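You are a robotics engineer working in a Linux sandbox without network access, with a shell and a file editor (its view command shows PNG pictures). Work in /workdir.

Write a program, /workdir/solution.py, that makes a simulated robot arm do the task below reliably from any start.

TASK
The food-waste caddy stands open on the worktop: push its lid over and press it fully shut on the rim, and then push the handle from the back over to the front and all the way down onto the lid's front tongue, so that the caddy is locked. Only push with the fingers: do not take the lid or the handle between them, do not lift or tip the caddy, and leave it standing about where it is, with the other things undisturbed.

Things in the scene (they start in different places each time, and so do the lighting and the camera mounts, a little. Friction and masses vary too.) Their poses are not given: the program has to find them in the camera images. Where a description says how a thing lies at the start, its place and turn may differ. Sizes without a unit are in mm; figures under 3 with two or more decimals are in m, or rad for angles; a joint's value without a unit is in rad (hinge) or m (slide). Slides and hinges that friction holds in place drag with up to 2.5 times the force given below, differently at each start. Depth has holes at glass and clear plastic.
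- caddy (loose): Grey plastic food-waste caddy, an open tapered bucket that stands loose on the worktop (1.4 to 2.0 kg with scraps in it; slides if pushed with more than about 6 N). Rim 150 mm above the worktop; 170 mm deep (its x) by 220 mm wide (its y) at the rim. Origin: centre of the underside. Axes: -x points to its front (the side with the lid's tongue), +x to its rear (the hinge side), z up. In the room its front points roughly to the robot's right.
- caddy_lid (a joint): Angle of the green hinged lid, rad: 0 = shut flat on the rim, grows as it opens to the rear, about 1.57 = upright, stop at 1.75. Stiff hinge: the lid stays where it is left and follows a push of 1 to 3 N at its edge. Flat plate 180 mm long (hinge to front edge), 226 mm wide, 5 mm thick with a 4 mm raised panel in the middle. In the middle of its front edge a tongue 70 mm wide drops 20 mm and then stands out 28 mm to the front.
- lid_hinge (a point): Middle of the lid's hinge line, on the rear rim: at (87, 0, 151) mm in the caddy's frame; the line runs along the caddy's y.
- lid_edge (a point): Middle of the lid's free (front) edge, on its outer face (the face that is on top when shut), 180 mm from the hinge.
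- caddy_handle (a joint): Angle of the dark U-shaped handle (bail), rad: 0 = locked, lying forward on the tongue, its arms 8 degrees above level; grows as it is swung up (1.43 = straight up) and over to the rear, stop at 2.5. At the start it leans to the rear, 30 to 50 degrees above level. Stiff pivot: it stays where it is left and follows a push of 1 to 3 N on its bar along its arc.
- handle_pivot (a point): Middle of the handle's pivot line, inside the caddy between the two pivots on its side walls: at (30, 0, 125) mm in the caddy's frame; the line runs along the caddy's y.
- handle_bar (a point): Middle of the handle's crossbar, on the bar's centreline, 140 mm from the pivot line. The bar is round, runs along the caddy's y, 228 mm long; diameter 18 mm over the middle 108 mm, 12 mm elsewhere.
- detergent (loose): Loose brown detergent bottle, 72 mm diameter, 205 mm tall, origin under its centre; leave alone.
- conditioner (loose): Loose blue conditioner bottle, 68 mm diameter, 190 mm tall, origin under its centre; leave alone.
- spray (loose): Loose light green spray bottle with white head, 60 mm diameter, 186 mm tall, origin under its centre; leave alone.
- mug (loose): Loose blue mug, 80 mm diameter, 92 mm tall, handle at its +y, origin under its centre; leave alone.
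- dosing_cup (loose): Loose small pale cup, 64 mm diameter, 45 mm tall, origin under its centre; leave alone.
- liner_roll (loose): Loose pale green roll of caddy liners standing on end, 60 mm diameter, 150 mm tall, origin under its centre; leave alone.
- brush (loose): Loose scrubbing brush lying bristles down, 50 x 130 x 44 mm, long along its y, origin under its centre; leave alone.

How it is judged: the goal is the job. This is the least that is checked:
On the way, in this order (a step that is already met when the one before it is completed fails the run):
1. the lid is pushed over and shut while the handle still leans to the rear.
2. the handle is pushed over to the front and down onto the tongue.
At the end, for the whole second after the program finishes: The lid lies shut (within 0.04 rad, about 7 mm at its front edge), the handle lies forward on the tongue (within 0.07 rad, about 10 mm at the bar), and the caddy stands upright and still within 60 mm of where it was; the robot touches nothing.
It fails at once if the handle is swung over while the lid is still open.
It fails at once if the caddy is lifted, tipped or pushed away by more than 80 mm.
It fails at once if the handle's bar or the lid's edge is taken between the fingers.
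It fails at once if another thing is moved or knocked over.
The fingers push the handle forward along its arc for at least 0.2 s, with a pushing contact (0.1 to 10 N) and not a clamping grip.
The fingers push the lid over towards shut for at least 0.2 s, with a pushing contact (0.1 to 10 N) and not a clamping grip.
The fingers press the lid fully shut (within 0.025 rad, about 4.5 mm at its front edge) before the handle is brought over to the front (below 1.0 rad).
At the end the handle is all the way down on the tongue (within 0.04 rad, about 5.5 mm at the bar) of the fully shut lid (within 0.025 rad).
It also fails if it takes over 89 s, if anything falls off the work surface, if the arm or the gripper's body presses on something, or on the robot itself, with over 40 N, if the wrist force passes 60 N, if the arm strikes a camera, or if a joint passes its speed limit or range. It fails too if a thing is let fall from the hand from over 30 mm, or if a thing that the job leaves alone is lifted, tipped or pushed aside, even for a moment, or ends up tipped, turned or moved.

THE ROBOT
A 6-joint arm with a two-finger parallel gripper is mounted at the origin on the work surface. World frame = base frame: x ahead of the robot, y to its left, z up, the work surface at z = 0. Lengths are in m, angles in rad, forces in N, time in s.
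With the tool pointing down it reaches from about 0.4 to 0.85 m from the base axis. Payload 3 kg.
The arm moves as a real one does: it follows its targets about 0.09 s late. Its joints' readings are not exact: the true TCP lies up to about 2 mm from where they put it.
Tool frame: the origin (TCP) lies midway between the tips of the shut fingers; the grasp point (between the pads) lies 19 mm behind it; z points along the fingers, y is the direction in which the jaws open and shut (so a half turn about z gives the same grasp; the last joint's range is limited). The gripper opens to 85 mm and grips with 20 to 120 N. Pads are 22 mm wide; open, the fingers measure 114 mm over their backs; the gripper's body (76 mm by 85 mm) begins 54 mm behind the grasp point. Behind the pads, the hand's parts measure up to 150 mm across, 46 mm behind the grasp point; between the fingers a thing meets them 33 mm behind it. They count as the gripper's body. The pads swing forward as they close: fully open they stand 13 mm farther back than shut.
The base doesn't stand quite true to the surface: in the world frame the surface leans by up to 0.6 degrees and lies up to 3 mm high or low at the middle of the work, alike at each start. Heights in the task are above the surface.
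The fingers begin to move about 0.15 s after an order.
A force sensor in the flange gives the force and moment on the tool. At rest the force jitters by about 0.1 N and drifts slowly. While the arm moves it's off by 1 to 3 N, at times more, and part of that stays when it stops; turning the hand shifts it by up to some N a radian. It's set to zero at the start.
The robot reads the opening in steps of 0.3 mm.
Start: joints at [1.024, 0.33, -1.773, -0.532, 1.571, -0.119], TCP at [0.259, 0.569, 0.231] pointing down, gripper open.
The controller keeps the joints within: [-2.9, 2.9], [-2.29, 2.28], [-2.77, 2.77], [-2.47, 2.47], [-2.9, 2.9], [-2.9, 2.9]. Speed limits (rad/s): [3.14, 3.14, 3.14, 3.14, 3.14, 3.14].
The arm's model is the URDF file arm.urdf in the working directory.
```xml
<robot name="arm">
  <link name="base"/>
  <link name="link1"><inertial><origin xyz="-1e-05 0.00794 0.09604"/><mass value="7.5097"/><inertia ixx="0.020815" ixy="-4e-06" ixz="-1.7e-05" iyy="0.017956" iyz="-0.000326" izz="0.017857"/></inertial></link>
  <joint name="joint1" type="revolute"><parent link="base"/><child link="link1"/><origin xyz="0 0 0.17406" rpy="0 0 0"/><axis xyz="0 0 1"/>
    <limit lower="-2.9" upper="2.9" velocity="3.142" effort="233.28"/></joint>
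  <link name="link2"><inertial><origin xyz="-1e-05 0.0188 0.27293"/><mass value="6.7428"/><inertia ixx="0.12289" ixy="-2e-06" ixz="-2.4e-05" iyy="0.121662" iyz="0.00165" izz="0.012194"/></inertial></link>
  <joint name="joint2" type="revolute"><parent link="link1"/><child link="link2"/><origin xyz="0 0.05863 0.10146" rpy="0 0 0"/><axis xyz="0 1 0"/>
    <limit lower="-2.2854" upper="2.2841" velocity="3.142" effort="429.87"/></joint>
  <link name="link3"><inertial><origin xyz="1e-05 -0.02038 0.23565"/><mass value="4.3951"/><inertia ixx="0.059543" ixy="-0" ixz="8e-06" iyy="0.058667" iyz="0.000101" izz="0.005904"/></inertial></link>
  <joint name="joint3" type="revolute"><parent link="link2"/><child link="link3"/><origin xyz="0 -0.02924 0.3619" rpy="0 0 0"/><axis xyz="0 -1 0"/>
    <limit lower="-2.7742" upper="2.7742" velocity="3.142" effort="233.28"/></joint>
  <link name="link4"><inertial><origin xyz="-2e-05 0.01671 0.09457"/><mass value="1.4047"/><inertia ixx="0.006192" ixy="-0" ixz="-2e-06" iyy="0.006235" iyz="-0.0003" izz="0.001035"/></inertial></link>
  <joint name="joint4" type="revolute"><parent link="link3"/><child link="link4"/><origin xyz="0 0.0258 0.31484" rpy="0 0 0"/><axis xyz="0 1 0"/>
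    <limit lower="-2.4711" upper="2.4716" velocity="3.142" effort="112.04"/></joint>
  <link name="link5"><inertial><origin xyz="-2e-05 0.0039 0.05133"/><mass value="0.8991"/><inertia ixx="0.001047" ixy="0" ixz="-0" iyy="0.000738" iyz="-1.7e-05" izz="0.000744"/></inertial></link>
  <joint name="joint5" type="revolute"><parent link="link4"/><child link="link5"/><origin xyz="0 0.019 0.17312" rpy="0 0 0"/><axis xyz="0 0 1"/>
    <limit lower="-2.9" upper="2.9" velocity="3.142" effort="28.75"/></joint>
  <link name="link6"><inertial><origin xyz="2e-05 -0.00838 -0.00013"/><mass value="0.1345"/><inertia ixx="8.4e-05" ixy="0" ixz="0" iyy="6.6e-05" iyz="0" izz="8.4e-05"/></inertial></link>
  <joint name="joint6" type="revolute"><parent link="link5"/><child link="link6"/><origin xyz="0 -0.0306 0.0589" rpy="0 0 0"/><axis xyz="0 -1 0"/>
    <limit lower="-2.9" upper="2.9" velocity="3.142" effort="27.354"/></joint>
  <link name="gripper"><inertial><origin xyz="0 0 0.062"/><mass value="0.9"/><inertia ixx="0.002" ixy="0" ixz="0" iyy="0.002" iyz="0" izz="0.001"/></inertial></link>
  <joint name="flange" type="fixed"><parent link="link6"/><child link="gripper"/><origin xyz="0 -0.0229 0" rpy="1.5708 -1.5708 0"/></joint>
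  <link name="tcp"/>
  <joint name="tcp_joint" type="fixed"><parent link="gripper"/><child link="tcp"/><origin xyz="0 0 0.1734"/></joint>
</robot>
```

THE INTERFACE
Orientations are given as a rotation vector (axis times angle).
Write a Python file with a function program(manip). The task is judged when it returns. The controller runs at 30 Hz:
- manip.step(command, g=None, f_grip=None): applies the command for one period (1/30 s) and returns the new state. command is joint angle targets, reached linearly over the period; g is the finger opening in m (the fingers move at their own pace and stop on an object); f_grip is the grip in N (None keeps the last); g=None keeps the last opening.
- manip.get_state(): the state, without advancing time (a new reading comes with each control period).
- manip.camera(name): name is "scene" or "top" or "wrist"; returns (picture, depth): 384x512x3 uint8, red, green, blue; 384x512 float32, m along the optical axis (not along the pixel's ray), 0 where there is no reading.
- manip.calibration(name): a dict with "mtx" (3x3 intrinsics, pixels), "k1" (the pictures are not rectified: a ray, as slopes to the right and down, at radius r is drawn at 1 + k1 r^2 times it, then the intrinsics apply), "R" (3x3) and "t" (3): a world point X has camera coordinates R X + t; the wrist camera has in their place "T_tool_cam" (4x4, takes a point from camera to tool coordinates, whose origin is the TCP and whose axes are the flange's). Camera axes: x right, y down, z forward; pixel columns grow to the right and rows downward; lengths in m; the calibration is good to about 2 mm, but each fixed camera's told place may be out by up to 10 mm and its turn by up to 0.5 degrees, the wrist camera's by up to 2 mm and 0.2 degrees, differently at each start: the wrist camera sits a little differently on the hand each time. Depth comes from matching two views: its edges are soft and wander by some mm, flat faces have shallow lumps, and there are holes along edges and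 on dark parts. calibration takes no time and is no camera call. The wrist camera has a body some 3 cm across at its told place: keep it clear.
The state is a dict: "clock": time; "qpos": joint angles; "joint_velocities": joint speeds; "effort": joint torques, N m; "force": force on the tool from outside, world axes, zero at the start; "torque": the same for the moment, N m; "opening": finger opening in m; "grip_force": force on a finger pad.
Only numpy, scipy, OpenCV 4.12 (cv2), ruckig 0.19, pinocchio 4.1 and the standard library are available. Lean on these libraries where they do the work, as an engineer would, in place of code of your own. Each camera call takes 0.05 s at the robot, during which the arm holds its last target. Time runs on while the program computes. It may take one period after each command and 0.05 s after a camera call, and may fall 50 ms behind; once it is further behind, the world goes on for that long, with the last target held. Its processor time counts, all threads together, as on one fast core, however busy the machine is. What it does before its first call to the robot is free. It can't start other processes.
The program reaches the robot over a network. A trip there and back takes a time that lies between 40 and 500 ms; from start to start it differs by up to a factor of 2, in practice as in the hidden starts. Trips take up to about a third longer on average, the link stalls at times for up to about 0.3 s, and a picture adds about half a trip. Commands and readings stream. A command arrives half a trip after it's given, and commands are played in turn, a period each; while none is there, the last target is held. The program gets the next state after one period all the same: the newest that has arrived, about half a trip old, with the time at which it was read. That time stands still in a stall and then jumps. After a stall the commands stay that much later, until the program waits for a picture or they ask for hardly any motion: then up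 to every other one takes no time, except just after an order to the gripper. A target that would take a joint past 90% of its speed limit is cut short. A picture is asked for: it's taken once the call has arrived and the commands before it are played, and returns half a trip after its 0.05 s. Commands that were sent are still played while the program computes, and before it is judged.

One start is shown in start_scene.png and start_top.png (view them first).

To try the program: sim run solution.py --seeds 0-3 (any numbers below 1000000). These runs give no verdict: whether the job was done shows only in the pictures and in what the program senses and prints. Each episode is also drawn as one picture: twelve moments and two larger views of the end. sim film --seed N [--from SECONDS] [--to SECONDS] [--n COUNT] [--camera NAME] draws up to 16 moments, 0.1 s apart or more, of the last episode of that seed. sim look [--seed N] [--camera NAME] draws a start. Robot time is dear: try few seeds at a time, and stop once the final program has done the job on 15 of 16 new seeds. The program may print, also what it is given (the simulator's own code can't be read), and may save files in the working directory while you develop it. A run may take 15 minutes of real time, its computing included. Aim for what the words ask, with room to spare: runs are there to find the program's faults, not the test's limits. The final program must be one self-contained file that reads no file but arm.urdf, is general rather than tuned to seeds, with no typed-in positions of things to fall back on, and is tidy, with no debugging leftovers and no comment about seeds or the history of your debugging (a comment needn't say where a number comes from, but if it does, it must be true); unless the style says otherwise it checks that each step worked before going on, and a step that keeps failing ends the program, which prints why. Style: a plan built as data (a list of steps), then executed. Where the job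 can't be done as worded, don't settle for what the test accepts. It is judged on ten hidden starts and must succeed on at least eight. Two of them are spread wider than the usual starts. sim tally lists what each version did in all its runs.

View /workdir/start_scene.png

View /workdir/start_top.png

```bash
cd /workdir; ls -la; sim --help; cat arm.urdf | head -60; nproc; python3 -V
```

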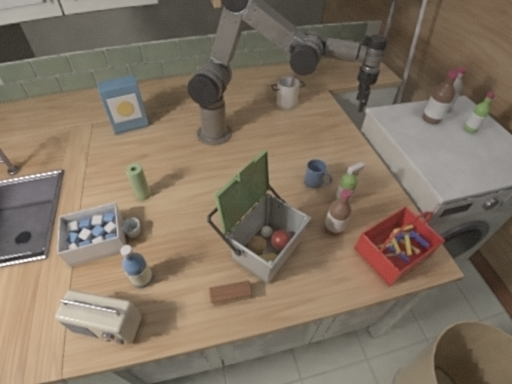

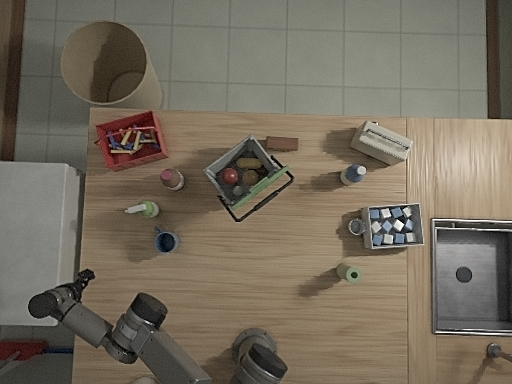

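```text
total 548
drwxr-xr-x  3 agent agent   4096 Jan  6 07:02 .
drwxr-xr-x 23 root  root    4096 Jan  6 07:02 ..
-rw-r--r--  1 agent agent   3056 Jan  1  1970 arm.urdf
drwxr-xr-x  2 agent agent   4096 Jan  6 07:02 pics
-rw-r--r--  1 agent agent 256290 Jan  1  1970 start_scene.png
-rw-r--r--  1 agent agent 284671 Jan  1  1970 start_top.png
usage: sim [-h] {run,look,film,tally} ...

positional arguments:
  {run,look,film,tally}

options:
  -h, --help            show this help message and exit
<robot name="arm">
  <link name="base"/>
  <link name="link1"><inertial><origin xyz="-1e-05 0.00794 0.09604"/><mass value="7.5097"/><inertia ixx="0.020815" ixy="-4e-06" ixz="-1.7e-05" iyy="0.017956" iyz="-0.000326" izz="0.017857"/></inertial></link>
  <joint name="joint1" type="revolute"><parent link="base"/><child link="link1"/><origin xyz="0 0 0.17406" rpy="0 0 0"/><axis xyz="0 0 1"/>
    <limit lower="-2.9" upper="2.9" velocity="3.142" effort="233.28"/></joint>
  <link name="link2"><inertial><origin xyz="-1e-05 0.0188 0.27293"/><mass value="6.7428"/><inertia ixx="0.12289" ixy="-2e-06" ixz="-2.4e-05" iyy="0.121662" iyz="0.00165" izz="0.012194"/></inertial></link>
  <joint name="joint2" type="revolute"><parent link="link1"/><child link="link2"/><origin xyz="0 0.05863 0.10146" rpy="0 0 0"/><axis xyz="0 1 0"/>
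    <limit lower="-2.2854" upper="2.2841" velocity="3.142" effort="429.87"/></joint>
  <link name="link3"><inertial><origin xyz="1e-05 -0.02038 0.23565"/><mass value="4.3951"/><inertia ixx="0.059543" ixy="-0" ixz="8e-06" iyy="0.058667" iyz="0.000101" izz="0.005904"/></inertial></link>
  <joint name="joint3" type="revolute"><parent link="link2"/><child link="link3"/><origin xyz="0 -0.02924 0.3619" rpy="0 0 0"/><axis xyz="0 -1 0"/>
    <limit lower="-2.7742" upper="2.7742" velocity="3.142" effort="233.28"/></joint>
  <link name="link4"><inertial><origin xyz="-2e-05 0.01671 0.09457"/><mass value="1.4047"/><inertia ixx="0.006192" ixy="-0" ixz="-2e-06" iyy="0.006235" iyz="-0.0003" izz="0.001035"/></inertial></link>
  <joint name="joint4" type="revolute"><parent link="link3"/><child link="link4"/><origin xyz="0 0.0258 0.31484" rpy="0 0 0"/><axis xyz="0 1 0"/>
    <limit lower="-2.4711" upper="2.4716" velocity="3.142" effort="112.04"/></joint>
  <link name="link5"><inertial><origin xyz="-2e-05 0.0039 0.05133"/><mass value="0.8991"/><inertia ixx="0.001047" ixy="0" ixz="-0" iyy="0.000738" iyz="-1.7e-05" izz="0.000744"/></inertial></link>
  <joint name="joint5" type="revolute"><parent link="link4"/><child link="link5"/><origin xyz="0 0.019 0.17312" rpy="0 0 0"/><axis xyz="0 0 1"/>
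    <limit lower="-2.9" upper="2.9" velocity="3.142" effort="28.75"/></joint>
  <link name="link6"><inertial><origin xyz="2e-05 -0.00838 -0.00013"/><mass value="0.1345"/><inertia ixx="8.4e-05" ixy="0" ixz="0" iyy="6.6e-05" iyz="0" izz="8.4e-05"/></inertial></link>
  <joint name="joint6" type="revolute"><parent link="link5"/><child link="link6"/><origin xyz="0 -0.0306 0.0589" rpy="0 0 0"/><axis xyz="0 -1 0"/>
    <limit lower="-2.9" upper="2.9" velocity="3.142" effort="27.354"/></joint>
  <link name="gripper"><inertial><origin xyz="0 0 0.062"/><mass value="0.9"/><inertia ixx="0.002" ixy="0" ixz="0" iyy="0.002" iyz="0" izz="0.001"/></inertial></link>
  <joint name="flange" type="fixed"><parent link="link6"/><child link="gripper"/><origin xyz="0 -0.0229 0" rpy="1.5708 -1.5708 0"/></joint>
  <link name="tcp"/>
  <joint name="tcp_joint" type="fixed"><parent link="gripper"/><child link="tcp"/><origin xyz="0 0 0.1734"/></joint>
</robot>4
Python 3.13.15
```

```bash
cd /workdir; for c in run look film tally; do sim $c --help; done; ls pics; for s in 0 1 2 3 4 5 6 7; do sim look --seed $s --camera top; done; ls pics
```

```text
usage: sim run [-h] [--seeds SEEDS] [--film] program

positional arguments:
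  program

options:
  -h, --help     show this help message and exit
  --seeds SEEDS
  --film
usage: sim look [-h] [--seed SEED] [--camera CAMERA]

options:
  -h, --help       show this help message and exit
  --seed SEED
  --camera CAMERA
usage: sim film [-h] [--seed SEED] [--from START] [--to STOP] [--n N]
                [--camera CAMERA]

options:
  -h, --help       show this help message and exit
  --seed SEED
  --from START
  --to STOP
  --n N
  --camera CAMERA
usage: sim tally [-h] [program]

positional arguments:
  program

options:
  -h, --help  show this help message and exit
picture: /workdir/pics/look_1.png
picture: /workdir/pics/look_2.png
picture: /workdir/pics/look_3.png
picture: /workdir/pics/look_4.png
picture: /workdir/pics/look_5.png
picture: /workdir/pics/look_6.png
picture: /workdir/pics/look_7.png
picture: /workdir/pics/look_8.png
look_1.png
look_2.png
look_3.png
look_4.png
look_5.png
look_6.png
look_7.png
look_8.png
```

```bash
cd /workdir; python3 -c "
import cv2,numpy as np
ims=[cv2.imread(f'pics/look_{i}.png') for i in range(1,9)]
print(ims[0].shape)
ims=[cv2.resize(i,(512,384)) for i in ims]+[np.zeros((384,512,3),np.uint8)]
cv2.imwrite('m.png',np.vstack([np.hstack(ims[i*3:i*3+3]) for i in range(3)]))"
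```

View /workdir/m.png

```text
(384, 512, 3)
```

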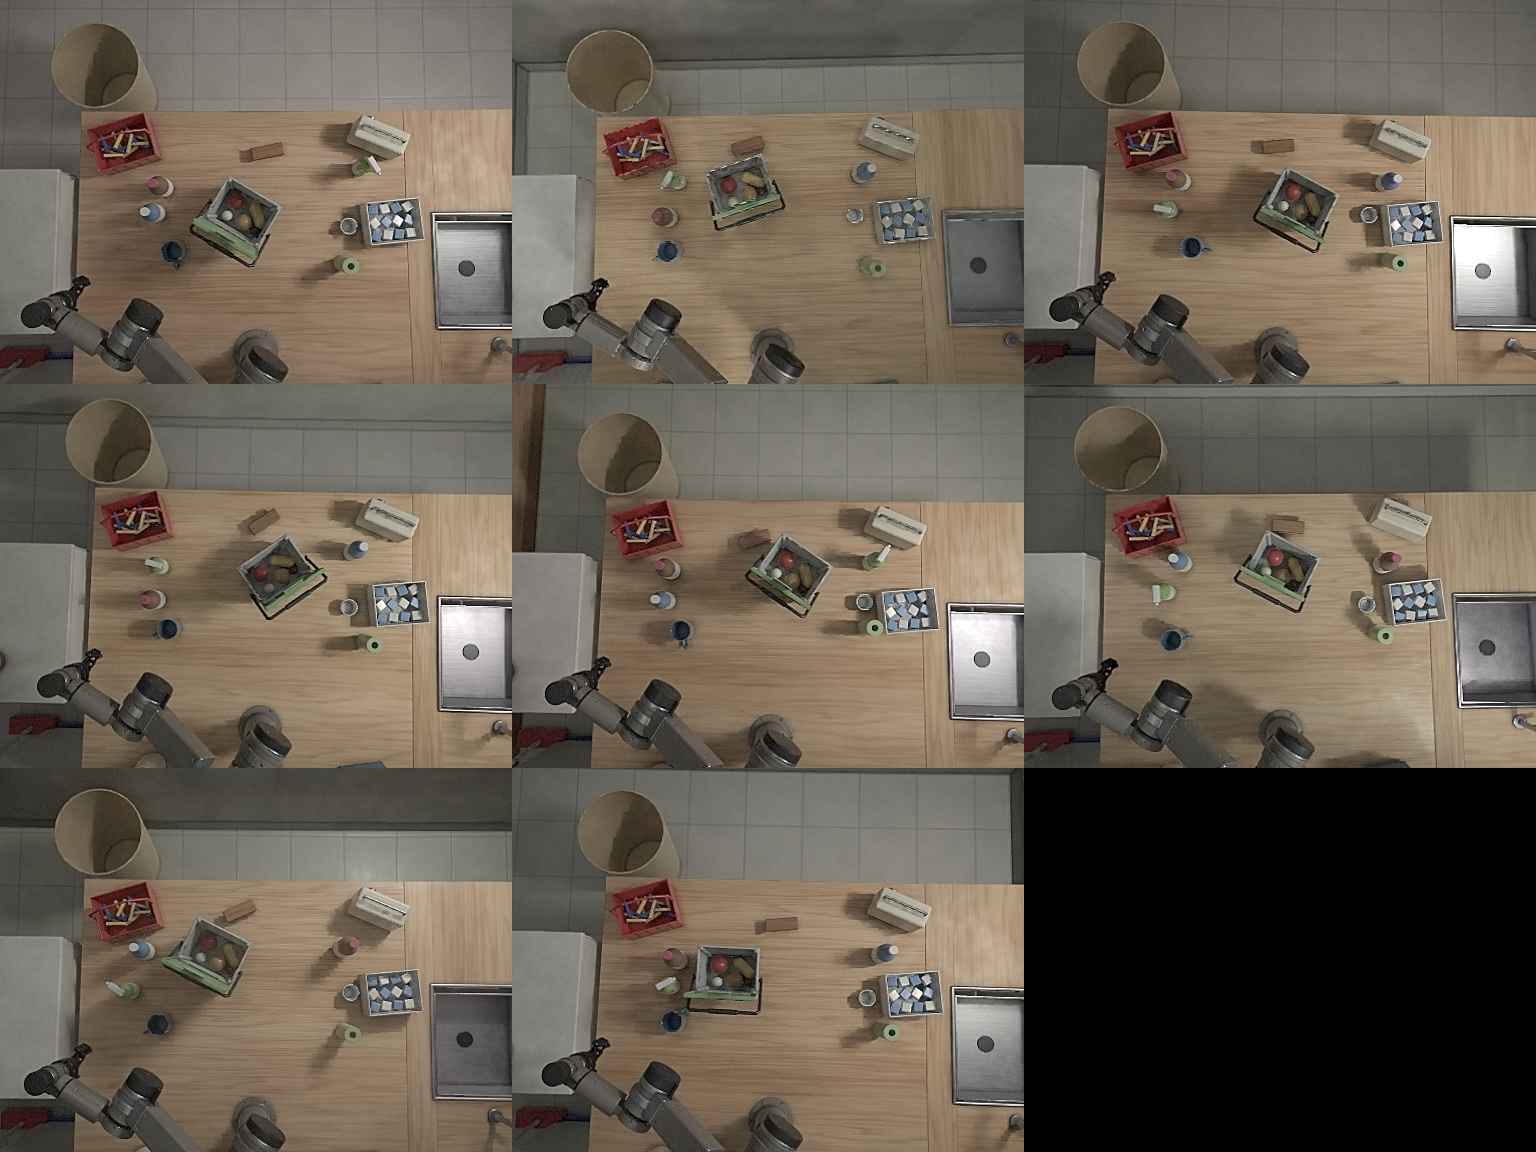

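```bash
cd /workdir; mkdir -p data; cat > cap.py <<'E'
import pickle, numpy as np, time
def program(m):
    d={}
    for n in ('top','scene','wrist'):
        t=m.get_state()['clock']
        d[n]=(m.camera(n),m.calibration(n)); print(n,d[n][1],t)
    s=m.get_state(); print(s)
    d['s']=s
    for i in range(45):
        s=m.step(d['s']['qpos'],g=0.0,f_grip=20)
        if i%4==0: print(s['clock'],s['opening'],s['force'],s['grip_force'])
    d['wrist2']=m.camera('wrist')
    pickle.dump(d,open('data/c%d.pkl'%int(time.time()*1000),'wb'))
E
sim run cap.py --seeds 0; ls data pics
```

```text
seed 0: ran (3.56 s)
  peaks (forces smoothed over 0.04 s; joint_speed as a share of its limit): {'wrist_N': 0.09, 'joint_speed': 0.0}
  printed:
    top {'mtx': array([[378.62627808,   0.        , 250.05332272],
           [  0.        , 378.62627808, 196.51084778],
           [  0.        ,   0.        ,   1.        ]]), 'k1': 0.018210752733581904, 'R': array([[-0.01019868, -0.99992841, -0.00625759],
           [-0.99725179,  0.01063022, -0.07332026],
           [ 0.07338153,  0.00549262, -0.99728882]]), 't': array([0.02627494, 0.60383385, 1.46704646])} 0.0
    scene {'mtx': array([[312.9958593 ,   0.        , 248.52486893],
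           [  0.        , 312.9958593 , 192.59815212],
           [  0.        ,   0.        ,   1.        ]]), 'k1': -0.07395562057729557, 'R': array([[ 0.25294034,  0.96738521,  0.01367626],
           [ 0.74259715, -0.18506577, -0.64366151],
           [-0.62013761,  0.17296391, -0.7651881 ]]), 't': array([-0.18102707, -0.29137036,  1.52347813])} 0.1417
    wrist {'mtx': array([[345.6499993 ,   0.        , 254.35904554],
           [  0.        , 345.6499993 , 190.97534625],
           [  0.        ,   0.        ,   1.        ]]), 'k1': -0.09690207597704573, 'T_tool_cam': array([[-1.69243765e-04, -9.58153472e-01, -2.86254947e-01,
             7.18711696e-02],
           [ 9.99999262e-01, -5.06640993e-04,  1.10459641e-03,
             1.68185541e-02],
           [-1.20340138e-03, -2.86254548e-01,  9.58152851e-01,
            -1.42315154e-01],
           [ 0.00000000e+00,  0.00000000e+00,  0.00000000e+00,
             1.00000000e+00]])} 0.325
    {'clock': 0.525, 'qpos': array([ 1.02405959,  0.33039304, -1.77328671, -0.53167928,  1.57080808,
           -0.11899269]), 'joint_velocities': array([ 0.00035298, -0.00039818, -0.00026698, -0.00118367, -0.00050447,
            0.00037713]), 'effort': array([-1.38473353e-01, -5.56425707e+01,  3.05455222e+01, -5.60884746e+00,
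            1.14759200e-02,  2.73626888e-02]), 'force': array([-0.05786712, -0.08528028, -0.17340617]), 'torque': array([-0.01067374, -0.00047636, -0.00085303]), 'grip_force': 0.0, 'opening': 0.085374}
    0.5583 0.085374 [-0.2991241  -0.0984983   0.08957157] 0.0
    0.6917 0.085374 [-0.19569279 -0.07119328  0.10110673] 0.0
    0.825 0.078642 [-0.10331199 -0.0276905  -0.01839019] 0.0
    0.9583 0.060282 [-0.1157269   0.03820241  0.32971667] 0.0
    1.0917 0.040086000000000004 [0.13523388 0.14629879 0.09246141] 0.0
    1.225 0.018972 [ 0.15919421 -0.1453865   0.21910542] 0.0
    1.3583 0.000306 [ 0.00785608 -0.13589939 -0.0379844 ] 0.0
    1.4917 0.0 [ 0.06042845 -0.12350438 -0.07353969] 0.0
    1.625 0.0 [ 0.04050846 -0.10967251  0.30988196] 0.0
    1.75 0.0 [ 0.49705344  0.05919981 -0.18822488] 0.0
    1.8917 0.0 [0.26023721 0.07090625 0.13269628] 0.0
    2.025 0.0 [ 0.00261338  0.19875733 -0.00087789] 0.0
seed 0 drawn, picture: /workdir/pics/film_1_0.png
1 run
data:
c1799219035080.pkl

pics:
film_1_0.png
look_1.png
look_2.png
look_3.png
look_4.png
look_5.png
look_6.png
look_7.png
look_8.png
```

```bash
cd /workdir; cat > v.py <<'E'
import pickle,glob,cv2,numpy as np,pinocchio as pin
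np.set_printoptions(precision=3,suppress=True)
d=pickle.load(open(glob.glob('data/c*')[0],'rb'))
def dv(z,a,b): 
    o=cv2.applyColorMap(np.clip((z-a)/(b-a)*255,0,255).astype(np.uint8),cv2.COLORMAP_TURBO);o[z==0]=0;return o
r1=np.hstack([d['top'][0][0],d['scene'][0][0],d['wrist2'][0]])[...,::-1]
r2=np.hstack([dv(d['top'][0][1],1.1,1.6),dv(d['scene'][0][1],.8,1.8),dv(d['wrist2'][1],0,.6)])
cv2.imwrite('m.png',np.vstack([r1,r2]))
m=pin.buildModelFromUrdf('arm.urdf');da=m.createData();pin.framesForwardKinematics(m,da,d['s']['qpos']);print(da.oMf[m.getFrameId('tcp')])
E
python3 v.py
```

View /workdir/m.png

View /workdir/pics/film_1_0.png

```text
  R =
    0.414822     0.909902 -0.000639423
    0.909902    -0.414823  -0.00102098
 -0.00119424 -0.000158288    -0.999999
  p = 0.259138 0.568482 0.230723
```

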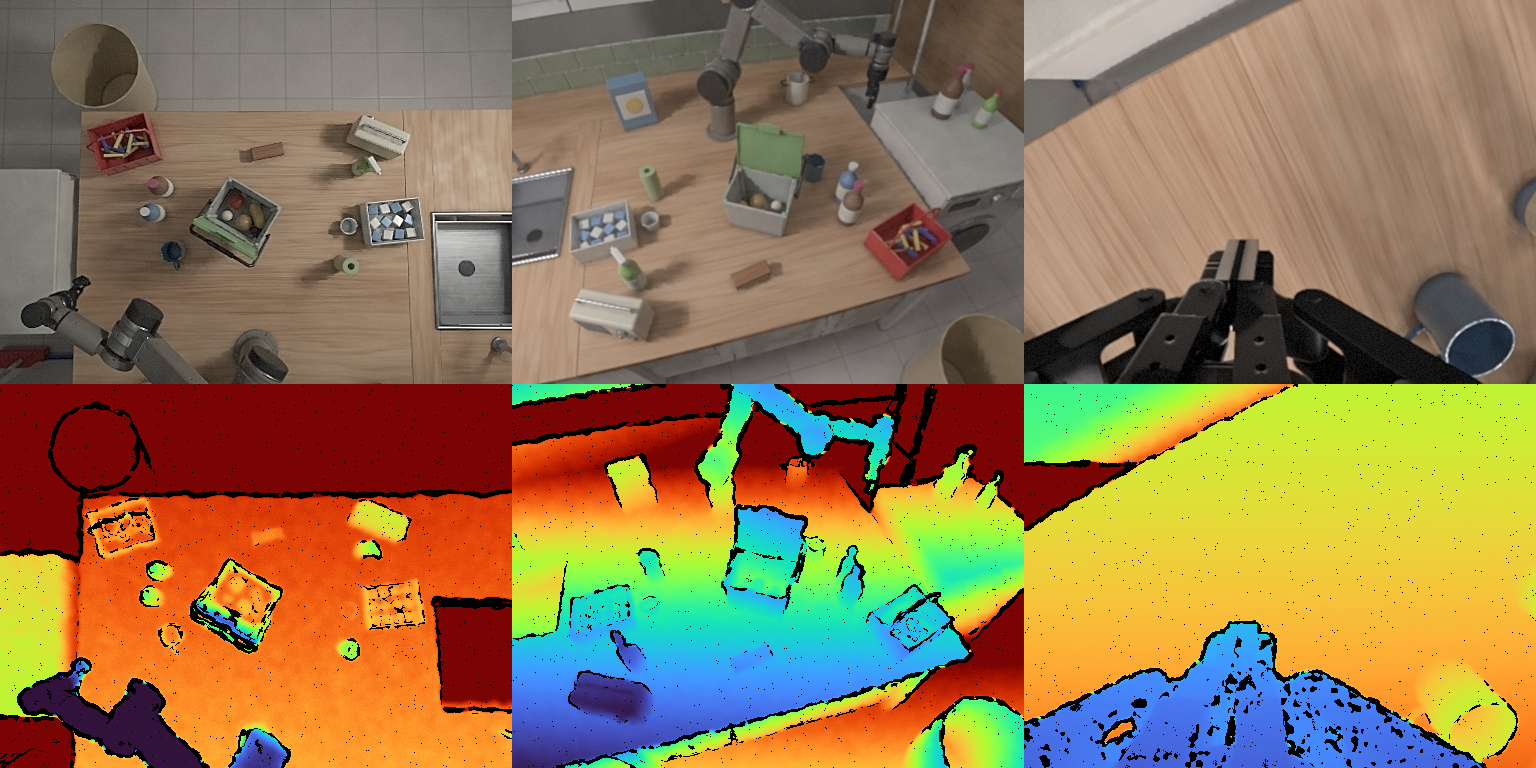

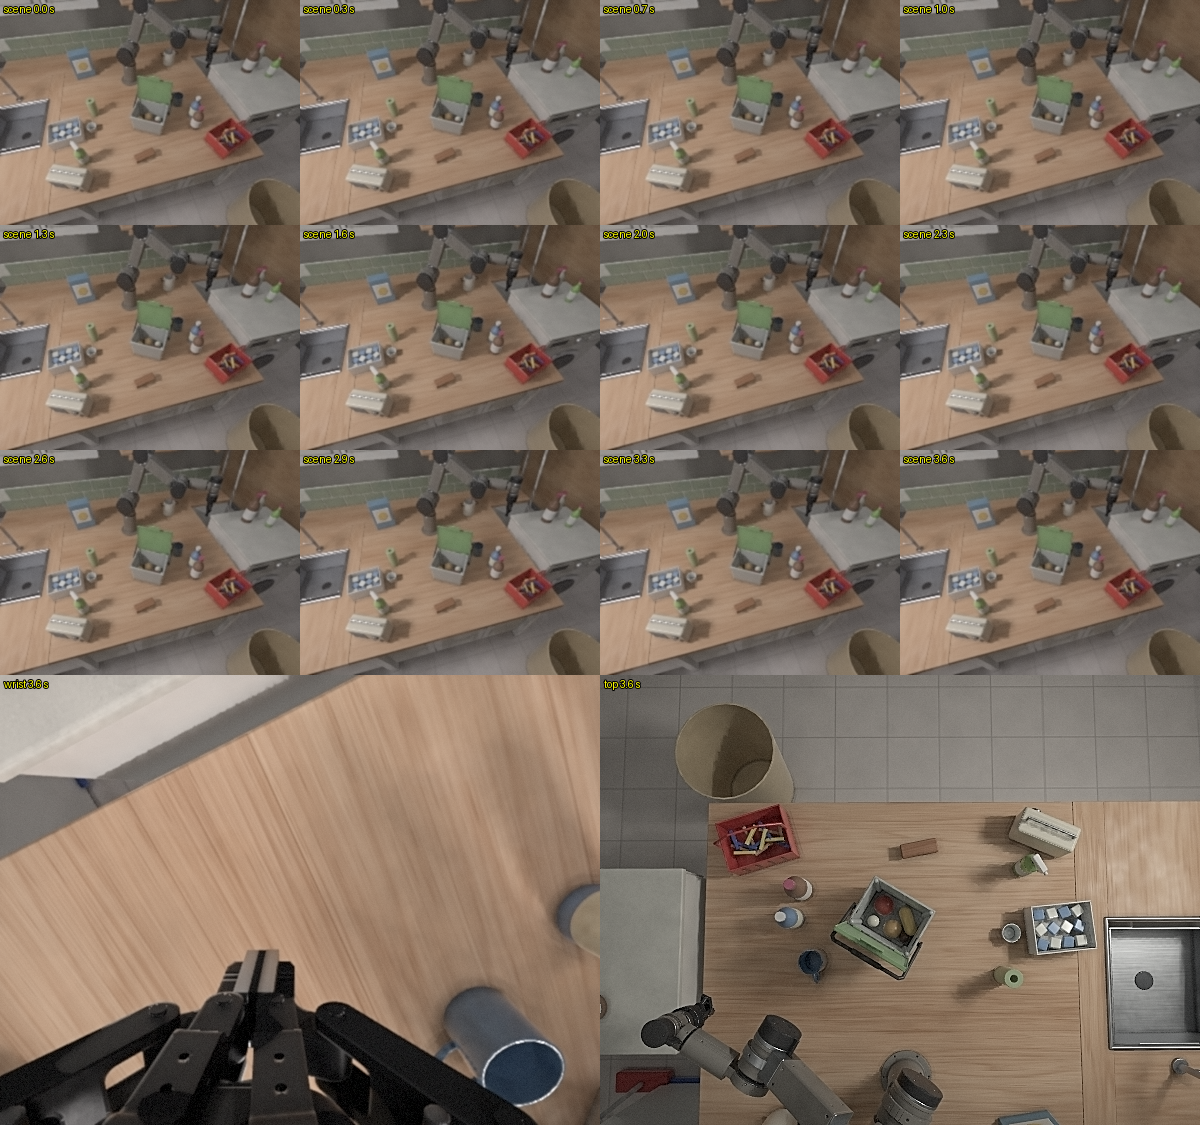

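```bash
cd /workdir; cat > base.py <<'E'
import cv2, numpy as np, pinocchio as pin
from ruckig import InputParameter, Ruckig, Trajectory
from scipy import ndimage
from scipy.spatial.transform import Rotation as Rot
DT=1/30
M=pin.buildModelFromUrdf('arm.urdf');D=M.createData();F=M.getFrameId('tcp')
def fk(q):
    pin.framesForwardKinematics(M,D,np.asarray(q));return D.oMf[F].homogeneous.copy()
def ik(T,q):
    q=np.array(q);G=pin.SE3(T)
    for _ in range(100):
        pin.framesForwardKinematics(M,D,q);e=pin.log6(D.oMf[F].actInv(G)).vector
        if np.linalg.norm(e)<1e-6:return q
        J=pin.computeFrameJacobian(M,D,q,F);dq=np.linalg.solve(J.T@J+1e-5*np.eye(6),J.T@e)
        q+=dq*min(1,.3/np.abs(dq).max())
    return None
def cloud(depth,cal,T=None):
    v,u=np.mgrid[:384,:512];K=cal['mtx']
    xd=(u-K[0,2])/K[0,0];yd=(v-K[1,2])/K[1,1];x,y=xd,yd
    for _ in range(6):
        s=1+cal['k1']*(x*x+y*y);x,y=xd/s,yd/s
    P=np.dstack([x*depth,y*depth,depth])
    if T is None: return (P-cal['t'])@cal['R']
    C=T@cal['T_tool_cam'];return P@C[:3,:3].T+C[:3,3]
def tool(C,x,z,tilt,y=0):
    s,c=np.sin(tilt),np.cos(tilt);T=np.eye(4)
    T[:3,2]=[-s,0,-c];T[:3,0]=[-c,0,s];T[:3,1]=np.cross(T[:3,2],T[:3,0]);T[:3,3]=[x,y,z];return C@T
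def frame(x,y,yaw):
    C=np.eye(4);C[:3,:3]=Rot.from_euler('z',yaw).as_matrix();C[:2,3]=x,y;return C
E
cat > cap.py <<'E'
import sys;sys.path.insert(0,'/workdir')
E
cat base.py > cap.py; cat >> cap.py <<'E'
import pickle,time
def program(m):
    d={}
    for n in ('top','scene'): d[n]=(m.camera(n),m.calibration(n))
    (im,z),c=d['scene'];P=cloud(z,c);h=cv2.cvtColor(im,cv2.COLOR_RGB2HSV)
    k=(z>0)&(h[...,0]>30)&(h[...,0]<80)&(h[...,1]>50)&(P[...,2]>.22)&(P[...,2]<.32)&(P[...,0]>.2)&(abs(P[...,1])<.45)
    p=P[k];mu=p.mean(0);n=np.linalg.svd(p-mu,full_matrices=False)[2][2];n=n*np.sign(-n[0]);yaw=np.arctan2(n[1],n[0])
    C=frame(mu[0]-.09*np.cos(yaw),mu[1]-.09*np.sin(yaw),yaw);print(C,len(p));d['C']=C
    q=m.get_state()['qpos'];d['w']=[];d['cal']=m.calibration('wrist')
    def go(T):
        nonlocal q
        q1=ik(T,q);print(q1)
        N=int(max(1.2,np.abs(q1-q).max()*2.2)*30)
        for i in range(N+12):
            s=min(1,(i+1)/N);s=s**3*(10-15*s+6*s*s);m.step(q+(q1-q)*s,g=0,f_grip=20)
        q=q1
    T=fk(q);T[2,3]=.45;go(T)
    for a in [(-.04,.42,0),(.06,.42,0),(.17,.40,.35),(-.08,.40,-.25)]:
        go(tool(C,*a));im=m.camera('wrist');s=m.step(q);d['w'].append((im,s['qpos']));print(s['qpos']-q,s['force'])
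    pickle.dump(d,open('data/w%d.pkl'%int(time.time()*1000),'wb'))
E
sim run cap.py --seeds 0-1; cat > v.py <<'E'
import pickle,glob,cv2,numpy as np,sys
def dv(z,a,b): 
    o=cv2.applyColorMap(np.clip((z-a)/(b-a)*255,0,255).astype(np.uint8),cv2.COLORMAP_TURBO);o[z==0]=0;return o
R=[]
for f in sorted(glob.glob('data/w*')):
    d=pickle.load(open(f,'rb'))
    R+=[np.hstack([w[0][0][...,::-1] for w in d['w']]),np.hstack([dv(w[0][1],.15,.6) for w in d['w']])]
cv2.imwrite('m.png',np.vstack(R))
E
python3 v.py
```

View /workdir/m.png

```text
seed 0: ran (13.2 s)
  peaks (forces smoothed over 0.04 s; joint_speed as a share of its limit): {'wrist_N': 1.11, 'joint_speed': 0.27}
  printed:
    [[-0.84892928 -0.52850646  0.          0.51843731]
     [ 0.52850646 -0.84892928  0.          0.05174808]
     [ 0.          0.          1.          0.        ]
     [ 0.          0.          0.          1.        ]] 1518
    [ 1.02407383  0.21568451 -1.20159754  0.15471161  1.57080654 -0.11899928]
    [-0.07915264  0.00422149 -1.53644831  0.03012821  1.57079306  0.47768397]
    [ 3.78821224e-05 -4.92833272e-05  7.50896407e-05  1.54185222e-04
      5.49470605e-07 -4.18996566e-06] [  7.42144417 -12.92716333  -0.30167065]
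    [ 0.01979218 -0.21523321 -1.72936515  0.05666638  1.57079325  0.57662879]
    [-1.41124432e-05 -1.38057334e-04 -1.37340828e-04 -9.87160616e-05
     -1.45276855e-06  4.96012288e-05] [  7.30634047 -12.55982681  -0.37901433]
    [ 0.32668315 -0.55152002 -2.19531826 -0.30057294  1.30253526  0.85268107]
    [ 2.40139966e-04 -1.11603141e-04  5.70697995e-06  2.65374137e-04
      8.03465001e-05  3.73264092e-05] [  7.37187308 -13.01957139   3.26027935]
    [-0.14907738  0.25943782 -1.15994379  0.38166559  1.6690607   0.39638676]
    [ 5.64194463e-05 -3.37941414e-05 -1.41504364e-05 -4.45572211e-05
     -4.96356306e-05  4.60236636e-05] [  6.61431497 -12.45496213  -2.98428669]
seed 1: stopped at 9.02 s: the program stopped with an error, or used up its computing time (9.02 s)
  peaks (forces smoothed over 0.04 s; joint_speed as a share of its limit): {'wrist_N': 0.98, 'joint_speed': 0.27}
  printed:
    Traceback (most recent call last):
      File "/workdir/cap.py", line 48, in program
        go(tool(C,*a));im=m.camera('wrist');s=m.step(q);d['w'].append((im,s['qpos']));print(s['qpos']-q,s['force'])
        ~~^^^^^^^^^^^^
      File "/workdir/cap.py", line 42, in go
        N=int(max(1.2,np.abs(q1-q).max()*2.2)*30)
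                             ~~^~
    TypeError: unsupported operand type(s) for -: 'NoneType' and 'float'
    [[-0.95141285  0.30791814  0.          0.6406733 ]
     [-0.30791814 -0.95141285 -0.          0.09967132]
     [-0.          0.          1.          0.        ]
     [ 0.          0.          0.          1.        ]] 1411
    [ 1.02407218  0.21567797 -1.2015944   0.15473648  1.57079868 -0.11901004]
    [ 0.05546442  0.39498272 -1.05691876  0.11889384  1.57079278 -0.25754335]
    [ 2.18522589e-04 -8.74522628e-05  2.33117831e-05  2.43893028e-04
      8.75900773e-06  4.11709805e-05] [-5.15596069 -0.83009688 -0.01630875]
    [ 0.01199603  0.10483232 -1.42953576  0.03642716  1.57079282 -0.30101173]
    [-3.79401974e-05  1.29123007e-04  1.52939996e-04 -2.42503066e-05
      1.37672122e-05 -6.46265817e-06] [-5.31802676 -0.60090039  0.08544836]
    [-0.12630896 -0.3604351  -2.16785381 -0.55570225  1.71715552 -0.41572474]
    [-6.32727535e-05 -1.95214480e-04 -1.32858457e-05 -8.62317029e-05
     -9.64551134e-05 -3.13442522e-05] [-6.9431768  -1.01819285 -1.2214682 ]
    None
seed 0 drawn, picture: /workdir/pics/film_3_0.png
seed 1 drawn, picture: /workdir/pics/film_3_1.png
2 run
```

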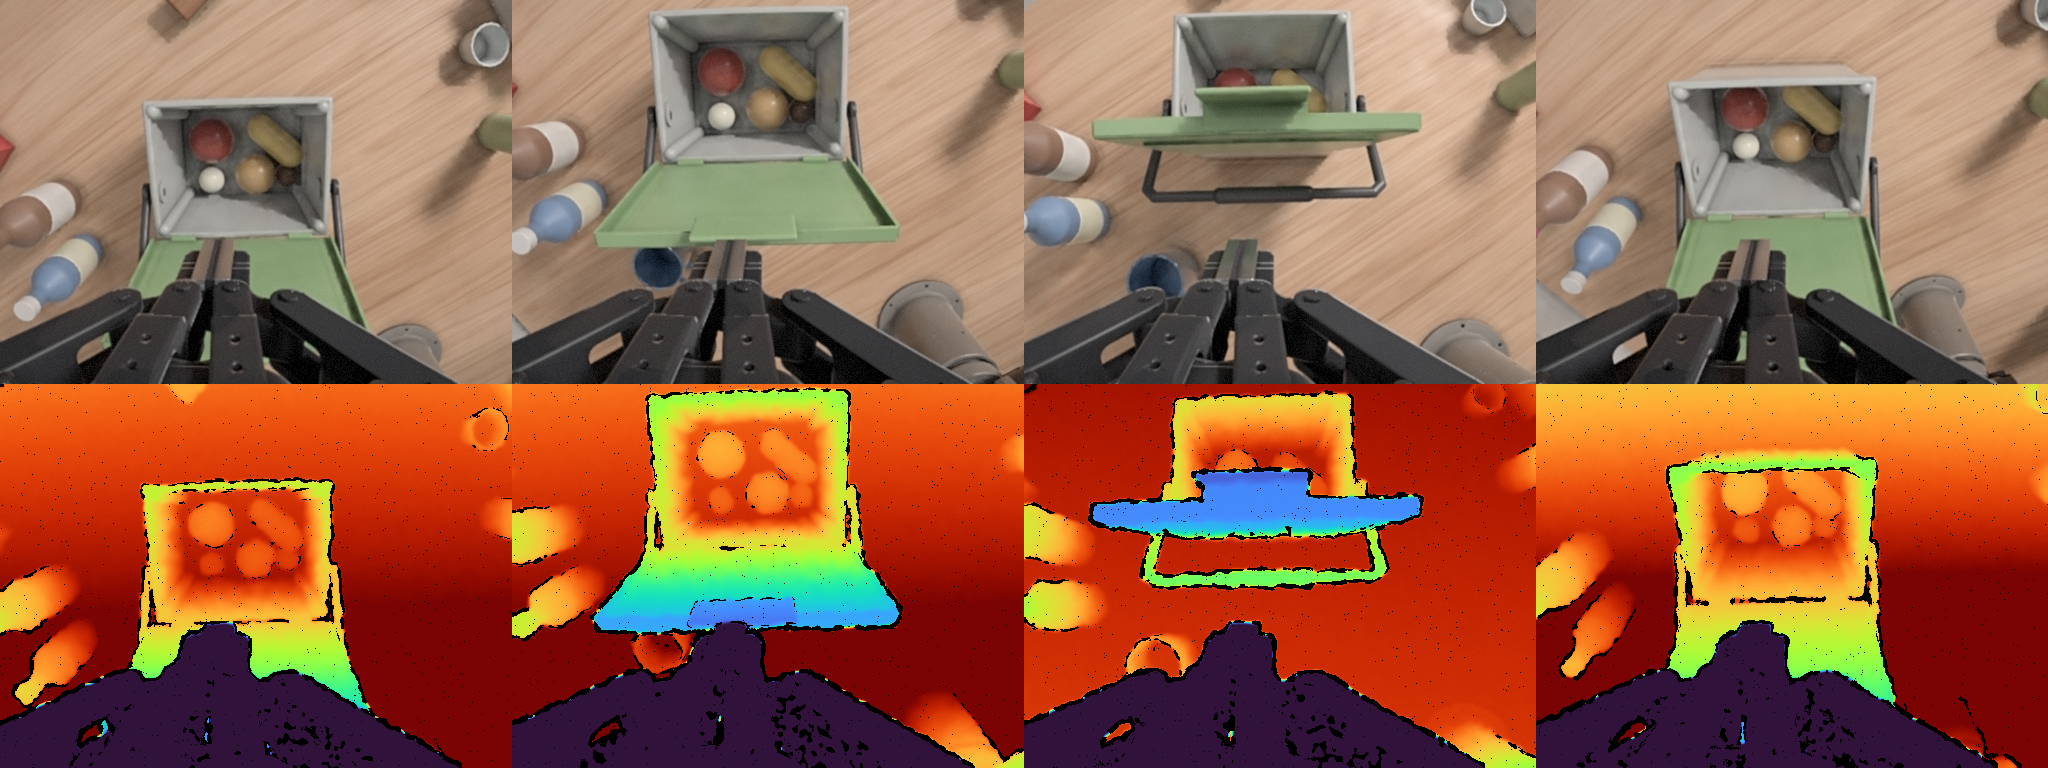

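```bash
cd /workdir; cat > x.py <<'E'
from base import *
import pickle,glob
d=pickle.load(open(sorted(glob.glob('data/w*'))[0],'rb'));C=d['C']
cols=[(255,80,80),(80,255,80),(80,80,255),(0,220,220)]
S=2000
def canvas():
    im=np.zeros((800,800,3),np.uint8)
    for i in range(0,800,20): im[i,:]=im[:,i]=70 if i%100==0 else 28
    return im
A,B,E,G=canvas(),canvas(),canvas(),canvas()
def put(im,a,b,c):
    u=(a*S+400).astype(int);v=(800-b*S).astype(int);k=(u>=0)&(u<800)&(v>=0)&(v<800);im[v[k],u[k]]=c
for ((im,z),q),c in zip(d['w'],cols):
    P=cloud(z,d['cal'],fk(q))[z>.17];P=(P-C[:3,3])@C[:3,:3]
    k=abs(P[:,1])<.025;put(A,P[k,0],P[k,2]+.01,c)
    k=abs(P[:,0]+.02)<.02;put(B,P[k,1],P[k,2]+.01,c)
    k=abs(P[:,2]-.11)<.01;put(E,P[k,0],P[k,1]+.2,c)
    k=P[:,2]>.16;put(G,P[k,1],P[k,2]+.01,c)
cv2.imwrite('m.png',np.vstack([np.hstack([A,B]),np.hstack([E,G])]))
E
python3 x.py
```

View /workdir/m.png

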